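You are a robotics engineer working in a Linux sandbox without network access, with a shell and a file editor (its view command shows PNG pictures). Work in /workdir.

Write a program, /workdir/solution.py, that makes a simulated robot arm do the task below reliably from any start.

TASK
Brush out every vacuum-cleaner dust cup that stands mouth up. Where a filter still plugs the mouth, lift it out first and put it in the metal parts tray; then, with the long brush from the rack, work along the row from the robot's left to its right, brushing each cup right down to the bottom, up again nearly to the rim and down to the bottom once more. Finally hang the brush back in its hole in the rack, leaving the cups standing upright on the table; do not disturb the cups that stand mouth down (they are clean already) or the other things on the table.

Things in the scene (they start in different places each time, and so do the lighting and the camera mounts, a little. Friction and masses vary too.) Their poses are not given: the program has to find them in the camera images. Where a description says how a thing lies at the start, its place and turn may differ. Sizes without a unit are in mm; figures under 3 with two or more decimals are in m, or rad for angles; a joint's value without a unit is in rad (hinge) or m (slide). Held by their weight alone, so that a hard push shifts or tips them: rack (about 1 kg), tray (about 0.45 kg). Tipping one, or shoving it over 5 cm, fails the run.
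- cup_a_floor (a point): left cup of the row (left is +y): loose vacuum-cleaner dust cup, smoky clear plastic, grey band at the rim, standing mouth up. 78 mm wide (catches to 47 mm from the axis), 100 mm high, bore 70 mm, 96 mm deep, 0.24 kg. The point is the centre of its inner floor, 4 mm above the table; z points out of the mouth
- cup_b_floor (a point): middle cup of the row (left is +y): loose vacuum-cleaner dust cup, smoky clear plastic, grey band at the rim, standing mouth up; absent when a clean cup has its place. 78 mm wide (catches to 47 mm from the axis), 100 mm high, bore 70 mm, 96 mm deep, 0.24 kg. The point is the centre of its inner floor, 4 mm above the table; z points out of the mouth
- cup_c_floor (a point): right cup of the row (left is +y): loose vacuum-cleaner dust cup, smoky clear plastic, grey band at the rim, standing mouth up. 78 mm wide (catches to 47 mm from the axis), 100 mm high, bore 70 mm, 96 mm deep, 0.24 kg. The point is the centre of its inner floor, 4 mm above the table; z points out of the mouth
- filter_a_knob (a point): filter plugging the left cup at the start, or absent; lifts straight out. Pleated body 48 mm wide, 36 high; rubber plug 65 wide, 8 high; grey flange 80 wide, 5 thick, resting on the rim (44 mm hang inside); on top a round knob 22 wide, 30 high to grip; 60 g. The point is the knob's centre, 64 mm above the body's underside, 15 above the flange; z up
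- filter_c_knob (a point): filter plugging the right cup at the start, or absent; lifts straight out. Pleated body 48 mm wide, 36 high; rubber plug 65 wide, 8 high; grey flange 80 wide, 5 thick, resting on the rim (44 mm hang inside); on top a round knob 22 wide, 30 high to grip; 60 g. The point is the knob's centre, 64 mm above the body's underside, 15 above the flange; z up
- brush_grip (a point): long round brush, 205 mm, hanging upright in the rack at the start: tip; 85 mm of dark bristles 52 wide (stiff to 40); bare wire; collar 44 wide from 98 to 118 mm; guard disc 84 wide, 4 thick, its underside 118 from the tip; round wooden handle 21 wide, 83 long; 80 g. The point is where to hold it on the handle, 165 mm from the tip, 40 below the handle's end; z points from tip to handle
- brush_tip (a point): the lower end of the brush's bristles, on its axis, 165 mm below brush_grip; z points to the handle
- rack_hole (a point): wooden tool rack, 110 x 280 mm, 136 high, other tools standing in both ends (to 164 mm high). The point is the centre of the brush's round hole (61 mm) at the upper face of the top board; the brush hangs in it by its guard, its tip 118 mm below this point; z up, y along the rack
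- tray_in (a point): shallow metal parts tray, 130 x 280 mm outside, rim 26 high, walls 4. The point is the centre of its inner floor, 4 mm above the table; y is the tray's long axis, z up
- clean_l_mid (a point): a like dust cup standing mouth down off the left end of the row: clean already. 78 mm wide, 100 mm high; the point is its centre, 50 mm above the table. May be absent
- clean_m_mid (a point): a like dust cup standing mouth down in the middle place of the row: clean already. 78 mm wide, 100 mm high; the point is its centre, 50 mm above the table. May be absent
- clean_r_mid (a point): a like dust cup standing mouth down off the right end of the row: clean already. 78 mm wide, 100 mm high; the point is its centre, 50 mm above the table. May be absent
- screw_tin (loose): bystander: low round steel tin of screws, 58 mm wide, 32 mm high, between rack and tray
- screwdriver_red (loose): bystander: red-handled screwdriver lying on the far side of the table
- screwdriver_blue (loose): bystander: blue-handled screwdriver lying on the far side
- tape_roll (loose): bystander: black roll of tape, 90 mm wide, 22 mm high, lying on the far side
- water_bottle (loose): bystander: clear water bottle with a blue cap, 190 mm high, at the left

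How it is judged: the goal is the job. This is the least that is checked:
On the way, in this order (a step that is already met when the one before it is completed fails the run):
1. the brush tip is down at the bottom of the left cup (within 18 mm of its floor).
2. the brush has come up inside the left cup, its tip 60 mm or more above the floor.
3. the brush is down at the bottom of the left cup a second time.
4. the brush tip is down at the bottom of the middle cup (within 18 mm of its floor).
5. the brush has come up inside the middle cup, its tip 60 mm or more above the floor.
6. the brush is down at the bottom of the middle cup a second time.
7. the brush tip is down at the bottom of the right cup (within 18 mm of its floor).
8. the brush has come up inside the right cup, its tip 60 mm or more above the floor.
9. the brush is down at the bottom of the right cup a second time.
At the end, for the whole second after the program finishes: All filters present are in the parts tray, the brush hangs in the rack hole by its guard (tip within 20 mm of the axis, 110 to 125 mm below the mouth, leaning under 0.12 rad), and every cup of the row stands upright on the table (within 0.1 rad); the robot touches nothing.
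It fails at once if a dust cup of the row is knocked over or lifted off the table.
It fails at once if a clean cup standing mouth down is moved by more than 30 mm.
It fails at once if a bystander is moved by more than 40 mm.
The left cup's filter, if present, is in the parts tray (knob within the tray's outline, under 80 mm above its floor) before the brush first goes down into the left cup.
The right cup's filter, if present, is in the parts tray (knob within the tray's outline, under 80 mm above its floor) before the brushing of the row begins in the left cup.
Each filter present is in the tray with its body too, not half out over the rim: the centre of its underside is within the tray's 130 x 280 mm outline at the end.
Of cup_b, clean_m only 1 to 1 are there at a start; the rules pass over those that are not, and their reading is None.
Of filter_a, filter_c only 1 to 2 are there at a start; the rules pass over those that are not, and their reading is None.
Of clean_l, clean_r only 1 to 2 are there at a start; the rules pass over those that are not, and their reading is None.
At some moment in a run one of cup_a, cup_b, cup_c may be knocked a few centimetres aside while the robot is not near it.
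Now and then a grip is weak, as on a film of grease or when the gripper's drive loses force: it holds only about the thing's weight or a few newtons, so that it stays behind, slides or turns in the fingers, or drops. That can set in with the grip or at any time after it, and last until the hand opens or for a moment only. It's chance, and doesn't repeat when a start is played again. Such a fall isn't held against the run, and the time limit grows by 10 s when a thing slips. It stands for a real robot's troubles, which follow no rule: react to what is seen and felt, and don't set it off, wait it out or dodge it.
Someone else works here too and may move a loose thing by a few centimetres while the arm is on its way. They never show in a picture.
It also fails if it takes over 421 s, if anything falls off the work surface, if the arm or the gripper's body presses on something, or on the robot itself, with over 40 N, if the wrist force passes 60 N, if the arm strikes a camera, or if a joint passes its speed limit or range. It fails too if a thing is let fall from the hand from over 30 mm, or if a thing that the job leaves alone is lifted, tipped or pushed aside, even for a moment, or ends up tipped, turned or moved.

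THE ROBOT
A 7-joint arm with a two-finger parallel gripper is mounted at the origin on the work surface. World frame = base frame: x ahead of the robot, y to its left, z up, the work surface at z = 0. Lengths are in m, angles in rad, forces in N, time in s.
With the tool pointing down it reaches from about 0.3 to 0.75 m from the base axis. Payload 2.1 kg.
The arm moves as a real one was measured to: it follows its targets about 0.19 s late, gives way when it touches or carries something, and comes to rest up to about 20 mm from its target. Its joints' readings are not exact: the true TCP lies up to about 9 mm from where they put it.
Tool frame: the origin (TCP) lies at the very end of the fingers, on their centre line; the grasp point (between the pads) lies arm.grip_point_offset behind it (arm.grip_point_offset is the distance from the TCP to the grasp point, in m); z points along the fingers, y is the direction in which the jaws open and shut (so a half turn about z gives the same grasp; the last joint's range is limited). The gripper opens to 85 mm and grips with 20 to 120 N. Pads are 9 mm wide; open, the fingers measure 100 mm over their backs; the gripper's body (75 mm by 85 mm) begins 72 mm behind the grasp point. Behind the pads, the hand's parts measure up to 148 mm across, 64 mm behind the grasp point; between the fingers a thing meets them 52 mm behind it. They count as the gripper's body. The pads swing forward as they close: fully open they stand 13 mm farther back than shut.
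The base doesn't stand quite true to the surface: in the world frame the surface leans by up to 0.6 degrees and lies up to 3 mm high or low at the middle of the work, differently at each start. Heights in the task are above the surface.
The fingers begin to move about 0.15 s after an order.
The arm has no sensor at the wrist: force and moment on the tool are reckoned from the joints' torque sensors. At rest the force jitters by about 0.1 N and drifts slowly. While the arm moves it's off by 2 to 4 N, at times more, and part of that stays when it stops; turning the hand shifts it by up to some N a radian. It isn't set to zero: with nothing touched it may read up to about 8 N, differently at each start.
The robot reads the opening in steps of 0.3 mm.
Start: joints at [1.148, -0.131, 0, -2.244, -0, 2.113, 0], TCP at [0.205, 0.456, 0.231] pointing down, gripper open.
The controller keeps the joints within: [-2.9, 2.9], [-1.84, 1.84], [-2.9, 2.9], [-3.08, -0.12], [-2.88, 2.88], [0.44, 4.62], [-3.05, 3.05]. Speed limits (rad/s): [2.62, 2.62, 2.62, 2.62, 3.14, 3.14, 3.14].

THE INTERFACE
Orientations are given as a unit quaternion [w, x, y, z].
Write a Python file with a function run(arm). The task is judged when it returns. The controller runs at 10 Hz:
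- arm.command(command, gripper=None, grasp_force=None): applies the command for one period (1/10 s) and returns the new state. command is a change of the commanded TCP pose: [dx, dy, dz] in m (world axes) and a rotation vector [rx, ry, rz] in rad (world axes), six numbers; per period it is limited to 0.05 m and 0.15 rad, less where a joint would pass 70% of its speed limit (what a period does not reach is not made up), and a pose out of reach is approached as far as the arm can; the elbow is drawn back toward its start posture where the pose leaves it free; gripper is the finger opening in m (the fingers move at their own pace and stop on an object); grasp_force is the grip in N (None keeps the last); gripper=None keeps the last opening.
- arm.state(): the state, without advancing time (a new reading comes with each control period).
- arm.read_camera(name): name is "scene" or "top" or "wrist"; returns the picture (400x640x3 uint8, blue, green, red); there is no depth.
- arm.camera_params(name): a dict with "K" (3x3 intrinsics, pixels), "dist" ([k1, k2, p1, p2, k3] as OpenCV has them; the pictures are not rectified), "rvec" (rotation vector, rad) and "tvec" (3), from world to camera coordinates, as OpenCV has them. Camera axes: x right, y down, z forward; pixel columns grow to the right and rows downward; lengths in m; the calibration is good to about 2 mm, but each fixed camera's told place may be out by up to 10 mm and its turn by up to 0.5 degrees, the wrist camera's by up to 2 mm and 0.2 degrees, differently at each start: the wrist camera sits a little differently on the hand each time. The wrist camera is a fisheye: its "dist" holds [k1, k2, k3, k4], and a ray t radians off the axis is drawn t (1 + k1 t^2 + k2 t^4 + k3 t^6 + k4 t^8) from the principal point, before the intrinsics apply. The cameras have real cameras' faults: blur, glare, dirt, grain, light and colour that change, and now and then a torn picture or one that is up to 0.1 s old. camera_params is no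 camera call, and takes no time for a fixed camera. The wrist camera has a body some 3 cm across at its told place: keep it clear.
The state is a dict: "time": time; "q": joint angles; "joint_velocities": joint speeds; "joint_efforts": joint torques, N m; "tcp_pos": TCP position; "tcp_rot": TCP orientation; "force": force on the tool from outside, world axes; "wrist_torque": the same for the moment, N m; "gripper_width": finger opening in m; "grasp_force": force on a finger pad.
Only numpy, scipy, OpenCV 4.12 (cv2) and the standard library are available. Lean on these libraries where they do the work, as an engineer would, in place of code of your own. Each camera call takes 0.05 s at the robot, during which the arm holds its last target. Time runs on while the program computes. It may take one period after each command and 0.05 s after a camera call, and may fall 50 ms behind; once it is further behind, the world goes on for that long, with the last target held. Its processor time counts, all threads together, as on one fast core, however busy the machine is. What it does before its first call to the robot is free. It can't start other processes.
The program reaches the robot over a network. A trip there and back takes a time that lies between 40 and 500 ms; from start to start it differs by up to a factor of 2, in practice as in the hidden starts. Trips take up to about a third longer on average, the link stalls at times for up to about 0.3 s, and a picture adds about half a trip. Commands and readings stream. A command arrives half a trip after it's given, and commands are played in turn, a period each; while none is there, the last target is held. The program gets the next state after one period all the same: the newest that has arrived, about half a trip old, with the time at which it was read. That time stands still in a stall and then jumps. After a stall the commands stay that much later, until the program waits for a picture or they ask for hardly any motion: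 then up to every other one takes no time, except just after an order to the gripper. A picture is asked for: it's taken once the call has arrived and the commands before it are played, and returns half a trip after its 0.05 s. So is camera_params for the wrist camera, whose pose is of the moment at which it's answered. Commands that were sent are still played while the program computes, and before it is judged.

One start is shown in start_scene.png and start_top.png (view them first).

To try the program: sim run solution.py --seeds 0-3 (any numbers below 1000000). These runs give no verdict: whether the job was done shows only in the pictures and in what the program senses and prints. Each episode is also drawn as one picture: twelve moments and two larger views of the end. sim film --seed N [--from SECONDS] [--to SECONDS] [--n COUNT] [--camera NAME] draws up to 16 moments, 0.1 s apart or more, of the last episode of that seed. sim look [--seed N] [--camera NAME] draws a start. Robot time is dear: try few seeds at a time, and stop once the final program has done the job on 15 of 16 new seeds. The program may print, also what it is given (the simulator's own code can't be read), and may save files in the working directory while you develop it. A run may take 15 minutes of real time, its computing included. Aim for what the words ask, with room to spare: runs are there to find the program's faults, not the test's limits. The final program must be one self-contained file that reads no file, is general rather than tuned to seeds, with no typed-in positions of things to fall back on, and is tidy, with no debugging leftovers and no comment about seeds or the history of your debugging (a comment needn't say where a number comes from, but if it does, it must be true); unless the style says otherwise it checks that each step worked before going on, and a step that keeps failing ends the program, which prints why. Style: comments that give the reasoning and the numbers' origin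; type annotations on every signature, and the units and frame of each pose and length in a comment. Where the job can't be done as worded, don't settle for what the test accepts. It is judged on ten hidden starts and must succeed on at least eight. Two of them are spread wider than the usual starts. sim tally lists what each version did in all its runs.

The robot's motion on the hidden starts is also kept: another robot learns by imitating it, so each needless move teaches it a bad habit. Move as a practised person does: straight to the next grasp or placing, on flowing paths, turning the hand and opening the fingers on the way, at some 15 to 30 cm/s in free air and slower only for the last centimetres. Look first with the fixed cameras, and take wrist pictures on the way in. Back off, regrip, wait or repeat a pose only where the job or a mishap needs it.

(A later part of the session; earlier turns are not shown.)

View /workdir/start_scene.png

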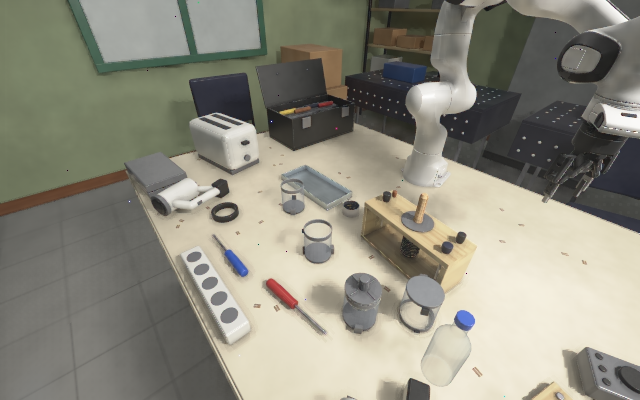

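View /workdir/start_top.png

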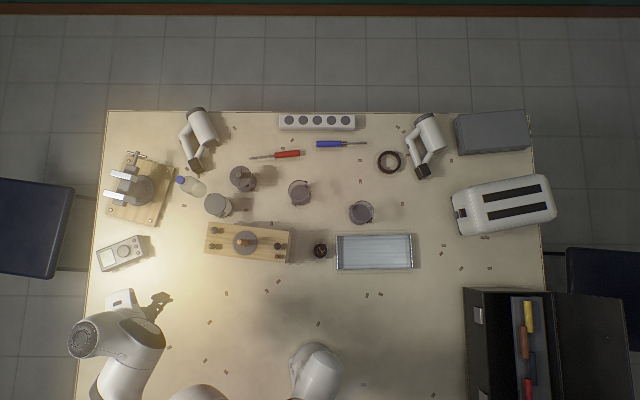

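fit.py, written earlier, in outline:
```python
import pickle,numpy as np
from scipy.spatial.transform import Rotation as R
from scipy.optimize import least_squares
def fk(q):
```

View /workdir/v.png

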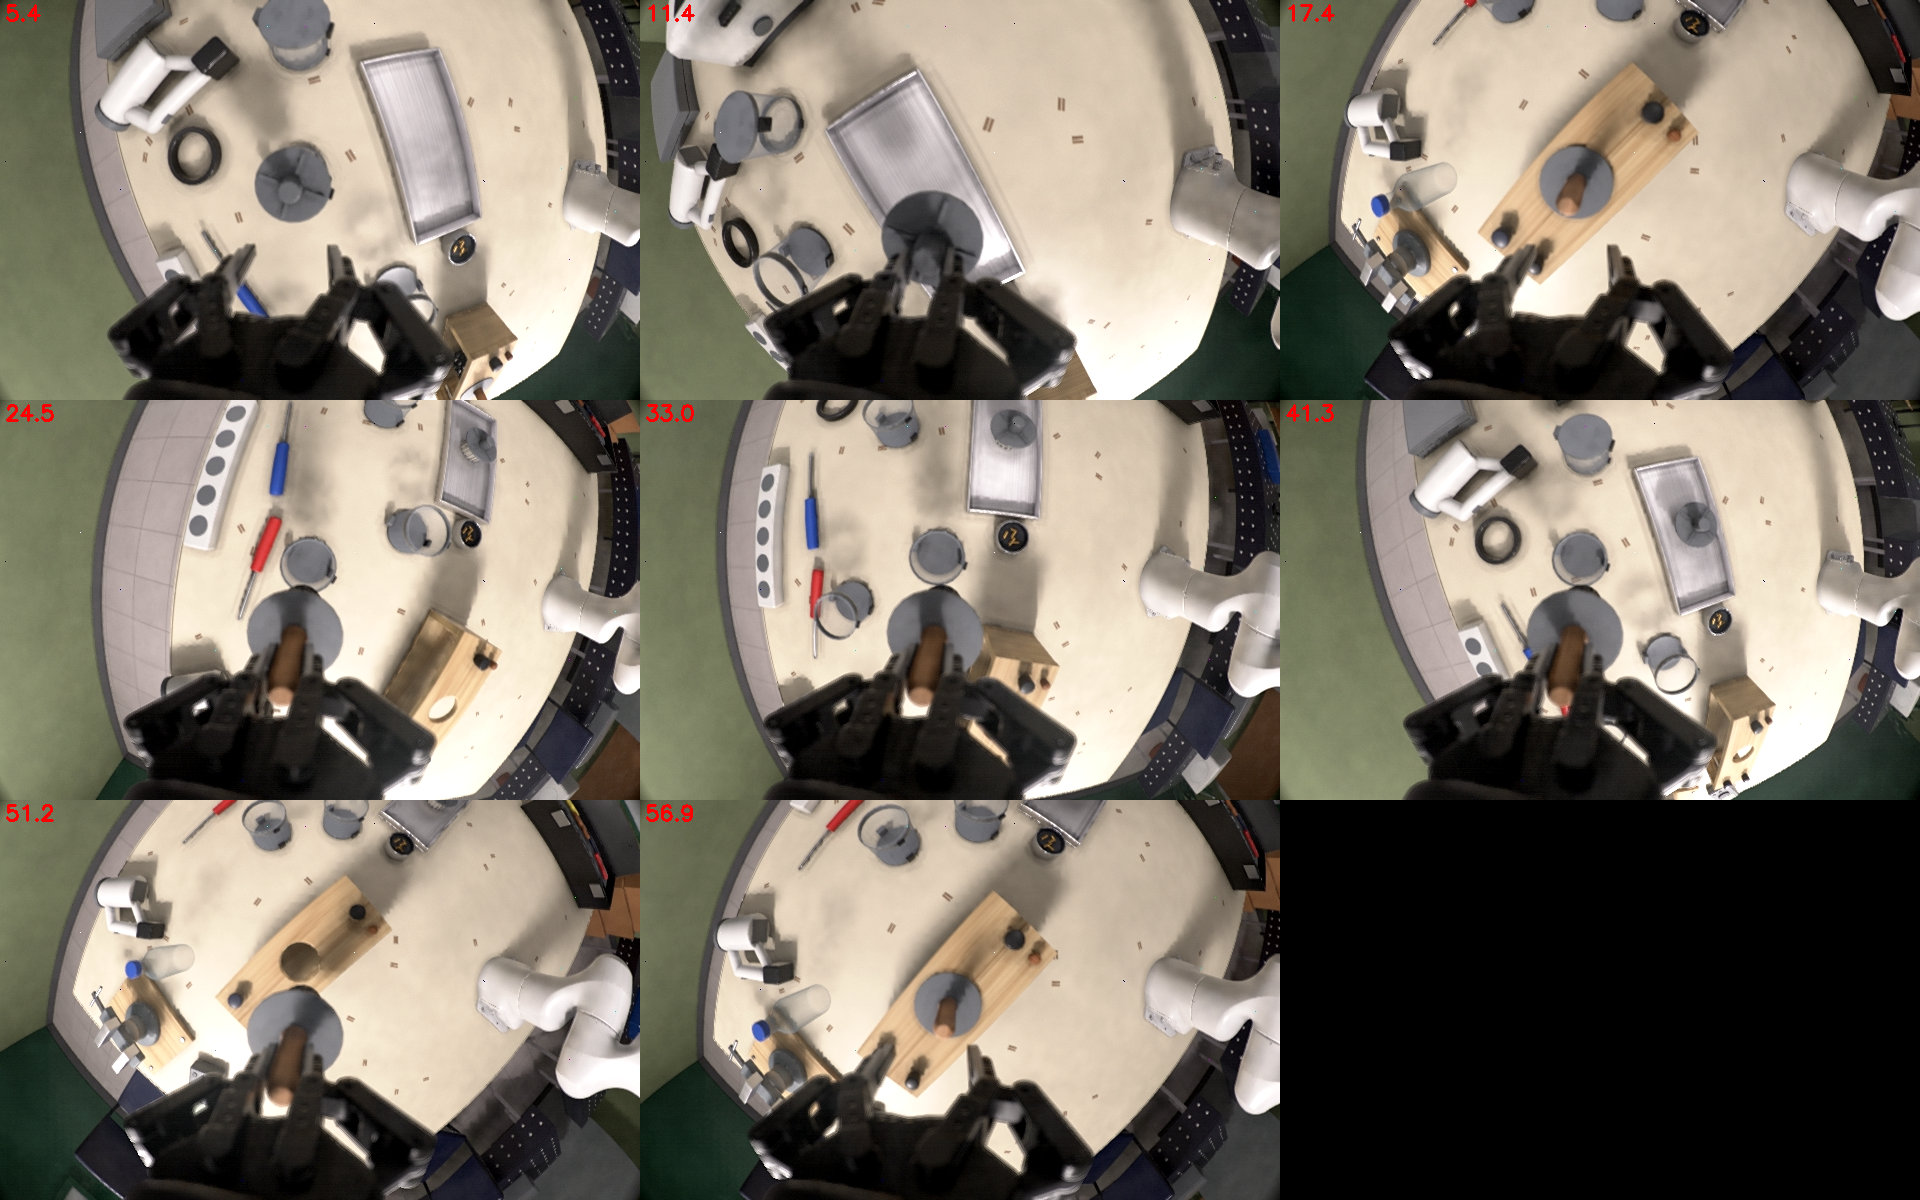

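```bash
cd /workdir; cat > fit.py <<'E'
import pickle,numpy as np,sys
from scipy.spatial.transform import Rotation as R
from scipy.optimize import least_squares
np.set_printoptions(precision=4,suppress=True,linewidth=220)
DH=[(0,.333,0),(0,0,-1),(0,.316,1),(.0825,0,1),(-.0825,.384,-1),(0,0,1),(.088,0,1)]
def fk(q):
    T=np.eye(4);Z=[];O=[]
    for (a,d,al),t in zip(DH,q):
        c,s=np.cos(t),np.sin(t);ca=1-abs(al)
        T=T@np.array([[c,-s,0,a],[s*ca,c*ca,-al,-al*d],[s*al,c*al,ca,ca*d],[0,0,0,1]]);Z.append(T[:3,2]);O.append(T[:3,3])
    p=T[:3,3]+.2984*T[:3,2];Z=np.array(Z)
    return p,T[:3,:3],np.vstack([np.cross(Z,p-np.array(O)).T,Z.T])
q0=np.array([1.148,-0.131,0,-2.244,0,2.113,0])
def load(f):
    log=pickle.load(open(f,'rb'))[0]
    if len(log[0])==3: return log
    s=log[0][3];P,Rm,_=fk(q0);dp=P-s['tcp_pos'];dr=R.from_matrix(Rm)*R.from_quat(s['tcp_rot'],scalar_first=True).inv()
    return [(g+t[:3]+dp,(R.from_rotvec(t[3:])*R.from_quat(r)*R.from_quat(s['tcp_rot'],scalar_first=True).inv()*R.from_matrix(Rm)).as_quat(),st) for g,r,t,st,o in log]
def ik(log,g):
    q=q0.copy();out=[]
    for p,r,s in log:
        for it in range(3):
            P,Rm,J=fk(q);e=np.r_[p-P,(R.from_quat(r)*R.from_matrix(Rm).inv()).as_rotvec()];Ji=np.linalg.pinv(J)
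            q=q+Ji@e+(g*(np.eye(7)-Ji@J)[:,2]*(-q[2]) if it==0 else 0)
        out.append(q)
    return np.array(out)
def times(log):
    t=np.array([s['time'] for _,_,s in log]);k=np.arange(len(t));u=t-0.1*k
    from scipy.ndimage import maximum_filter1d
    fut=np.array([u[i:i+6].max() for i in k]);past=np.array([u[max(0,i-6):i].max() if i else u[0] for i in k])
    seg=np.cumsum((u-past>0.25));T=np.zeros_like(t)
    for i in np.unique(seg): m=seg==i;T[m]=0.1*k[m]+np.median(u[m])
    return t,T
if __name__=='__main__':
  for f in sys.argv[1:]:
    log=load(f);t,T=times(log)
    Q=np.array([s['q'] for _,_,s in log]);V=np.array([s['joint_velocities'] for _,_,s in log]);Js=np.array([fk(q)[2] for q in Q])
    Kq=np.array([40,30,50,25,35,25,10.])
    out=[]
    for g in [0.075,0.08,0.085,0.09,0.1]:
      Qc=ik(log,g)
      for lag in np.arange(0.2,0.5,0.02):
        E=np.array([np.interp(t-lag,T,Qc[:,j]) for j in range(7)]).T-Q
        A=[];b=[];jj=[]
        for e,v,J in zip(E,V,Js):
            X=J[:3].T@J[:3];W=J[3:].T@J[3:]
            for j in np.flatnonzero(abs(v)>.015):
                o=np.eye(7)[j];A.append(np.r_[-(X@e)[j],-(W@e)[j],(X@v)[j],(W@v)[j],o*np.sign(v[j]),o*v[j],o]);b.append(Kq[j]*e[j]);jj.append(j)
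        A=np.array(A);b=np.array(b);x=np.linalg.lstsq(A,b,rcond=None)[0];r=A@x-b;jj=np.array(jj)
        out.append((np.std(r),g,lag,x,np.array([np.std(r[jj==j]) for j in range(7)])))
    o=min(out,key=lambda o:o[0]);x=o[3];print(f,o[:3],x[:4],'\nf',x[4:11],'\nd',x[11:18],'\nc',x[18:],'\nres',o[4])
E
python3 fit.py data/probe1.pkl data/run0.pkl
```

```text
data/probe1.pkl (np.float64(0.23580815096304125), 0.08, np.float64(0.3999999999999999)) [-52.7771  -2.2121 -10.5337  -0.3155] 
f [0.7218 0.5298 0.7097 0.4149 0.5298 0.6665 0.2074] 
d [3.2876 3.9815 4.0738 4.3335 3.3827 1.9864 1.1921] 
c [-0.4359 -0.0334  0.721  -0.0705 -0.1159 -0.235   0.154 ] 
res [0.2453 0.251  0.3191 0.1977 0.1536 0.1979 0.1705]
data/run0.pkl (np.float64(0.36597287438276505), 0.085, np.float64(0.47999999999999987)) [-25.8901   0.127   -7.7638  -0.275 ] 
f [0.8452 0.3078 1.0753 0.2168 0.6484 0.5169 0.2873] 
d [ 0.8506  3.3958 -0.908   3.6217 -0.5827  0.594  -0.1357] 
c [-0.1344 -0.3525  0.2017 -0.1141 -0.1061 -0.1982  0.004 ] 
res [0.3584 0.4581 0.3806 0.4304 0.2062 0.319  0.0841]
```

```bash
cd /workdir; cat > fit2.py <<'E'
from fit import *
Kq=np.array([40,30,50,25,35,25,10.])
def prep(f):
    log=load(f);t,T=times(log);Q=np.array([s['q'] for _,_,s in log]);Js=np.array([fk(q)[2] for q in Q])
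    Qc=ik(log,0.08)
    # hold during pauses
    TT=np.c_[T-0.1,T-1e-3].ravel();QQ=np.stack([np.vstack([Qc[:1],Qc[:-1]]),Qc],1).reshape(-1,7)
    grid=np.arange(0,t[-1]+.1,0.05);return t,TT,QQ,Q,Js,grid
def sim(X,D):
    t,TT,QQ,Q,Js,grid=D;B=len(X);f,c=X[:,:7],X[:,7:14];kx,kr,lag,tau,mu=X[:,14:19].T;kq=Kq*np.exp(X[:,19:26])
    Qc=np.array([[np.interp(grid-l,TT,QQ[:,j]) for j in range(7)] for l in lag]).transpose(2,0,1)
    q=np.tile(Q[0],(B,1));v=np.zeros((B,7));out=[];idx=np.clip(np.searchsorted(t,grid),0,len(t)-1)
    for i,k in enumerate(idx):
        J=Js[k];K=kq[:,:,None]*np.eye(7)+100*kx[:,None,None]*(J[:3].T@J[:3])+5*kr[:,None,None]*(J[3:].T@J[3:])
        A=K*(tau+.05+mu*.01/.05)[:,None,None];r=np.einsum('bij,bj->bi',K,Qc[i]-q+v*(mu*.01/.05)[:,None])+c
        for it in range(3):
            for j in range(7):
                u=r[:,j]-(A[:,j]*v).sum(1)+A[:,j,j]*v[:,j];v[:,j]=np.sign(u)*np.maximum(abs(u)-f[:,j],0)/A[:,j,j]
        q=q+.05*v;out.append(q)
    out=np.array(out);i=np.clip((t/.05).astype(int),0,len(grid)-2);w=(t/.05-i)[:,None,None]
    e=np.einsum('tij,tbj->bti',Js,out[i]*(1-w)+out[i+1]*w-Q[:,None])*[1e3,1e3,1e3,150,150,50]
    return e.reshape(B,-1)
import multiprocessing as mp
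def job(a):
    f,coupled=a;D=prep(f)
    x=np.r_[[.6]*7,[0]*7,4*coupled,2*coupled,.4,.1,.5,[0]*7];free=[i for i in range(19) if coupled or i not in(14,15)]
    def full(p):y=x.copy();y[free]=p;return y
    def jac(p):
        r=sim(np.array([full(p)]+[full(p+d) for d in .004*np.eye(len(p))]),D);return ((r[1:]-r[0])/.004).T
    s=least_squares(lambda p:sim(full(p)[None],D)[0],x[free],jac,loss='soft_l1',max_nfev=18)
    y=full(s.x);print(f,coupled,'cost %.0f'%s.cost,np.median(abs(s.fun.reshape(-1,6)),0),'\n f',y[:7],'\n c',y[7:14],'\n',y[14:19],flush=True)
with mp.Pool(4) as P:P.map(job,[(f,c) for f in sys.argv[1:] for c in(0,1)])
E
OMP_NUM_THREADS=1 OPENBLAS_NUM_THREADS=1 python3 fit2.py data/probe1.pkl data/run0.pkl
```

```text
data/probe1.pkl 1 cost 1321 [1.0353 0.8936 0.4682 0.3137 0.5059 0.1168] 
 f [-0.2165  0.8147 -0.1303  0.8937  0.8103  0.8084  0.3638] 
 c [ 0.8206  1.2451 -0.5756 -0.6916  0.0662  0.147  -0.0431] 
 [2.6045 1.4249 0.3844 0.1153 0.8212]
data/probe1.pkl 0 cost 2024 [2.3899 1.8083 0.9892 0.472  1.0096 0.2011] 
 f [-0.0709  0.1359 -0.2095  0.1456  0.5832  0.2436  0.1979] 
 c [ 0.4709  0.1557 -0.7266 -0.2461  0.0126  0.3113 -0.0475] 
 [ 0.      0.      0.4385  0.0985 -0.0906]
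data/run0.pkl 1 cost 2905 [1.1764 1.1868 1.9941 0.2154 0.4537 0.1649] 
 f [-0.2719  0.8238 -0.1665  0.9054  0.7241  0.775   0.3381] 
 c [ 1.0467  1.5255 -0.6635 -0.9755  0.1305  0.0624  0.0167] 
 [2.3768 0.9661 0.4178 0.07   0.4628]
data/run0.pkl 0 cost 4066 [1.705  1.6743 2.2437 0.3656 0.8562 0.1456] 
 f [-0.0848 -0.0434 -0.1072  0.1087  0.5016  0.2791  0.222 ] 
 c [ 0.3953  0.4244 -0.5027  0.0437  0.0559  0.1081  0.0061] 
 [0.     0.     0.4131 0.1022 0.4079]
```

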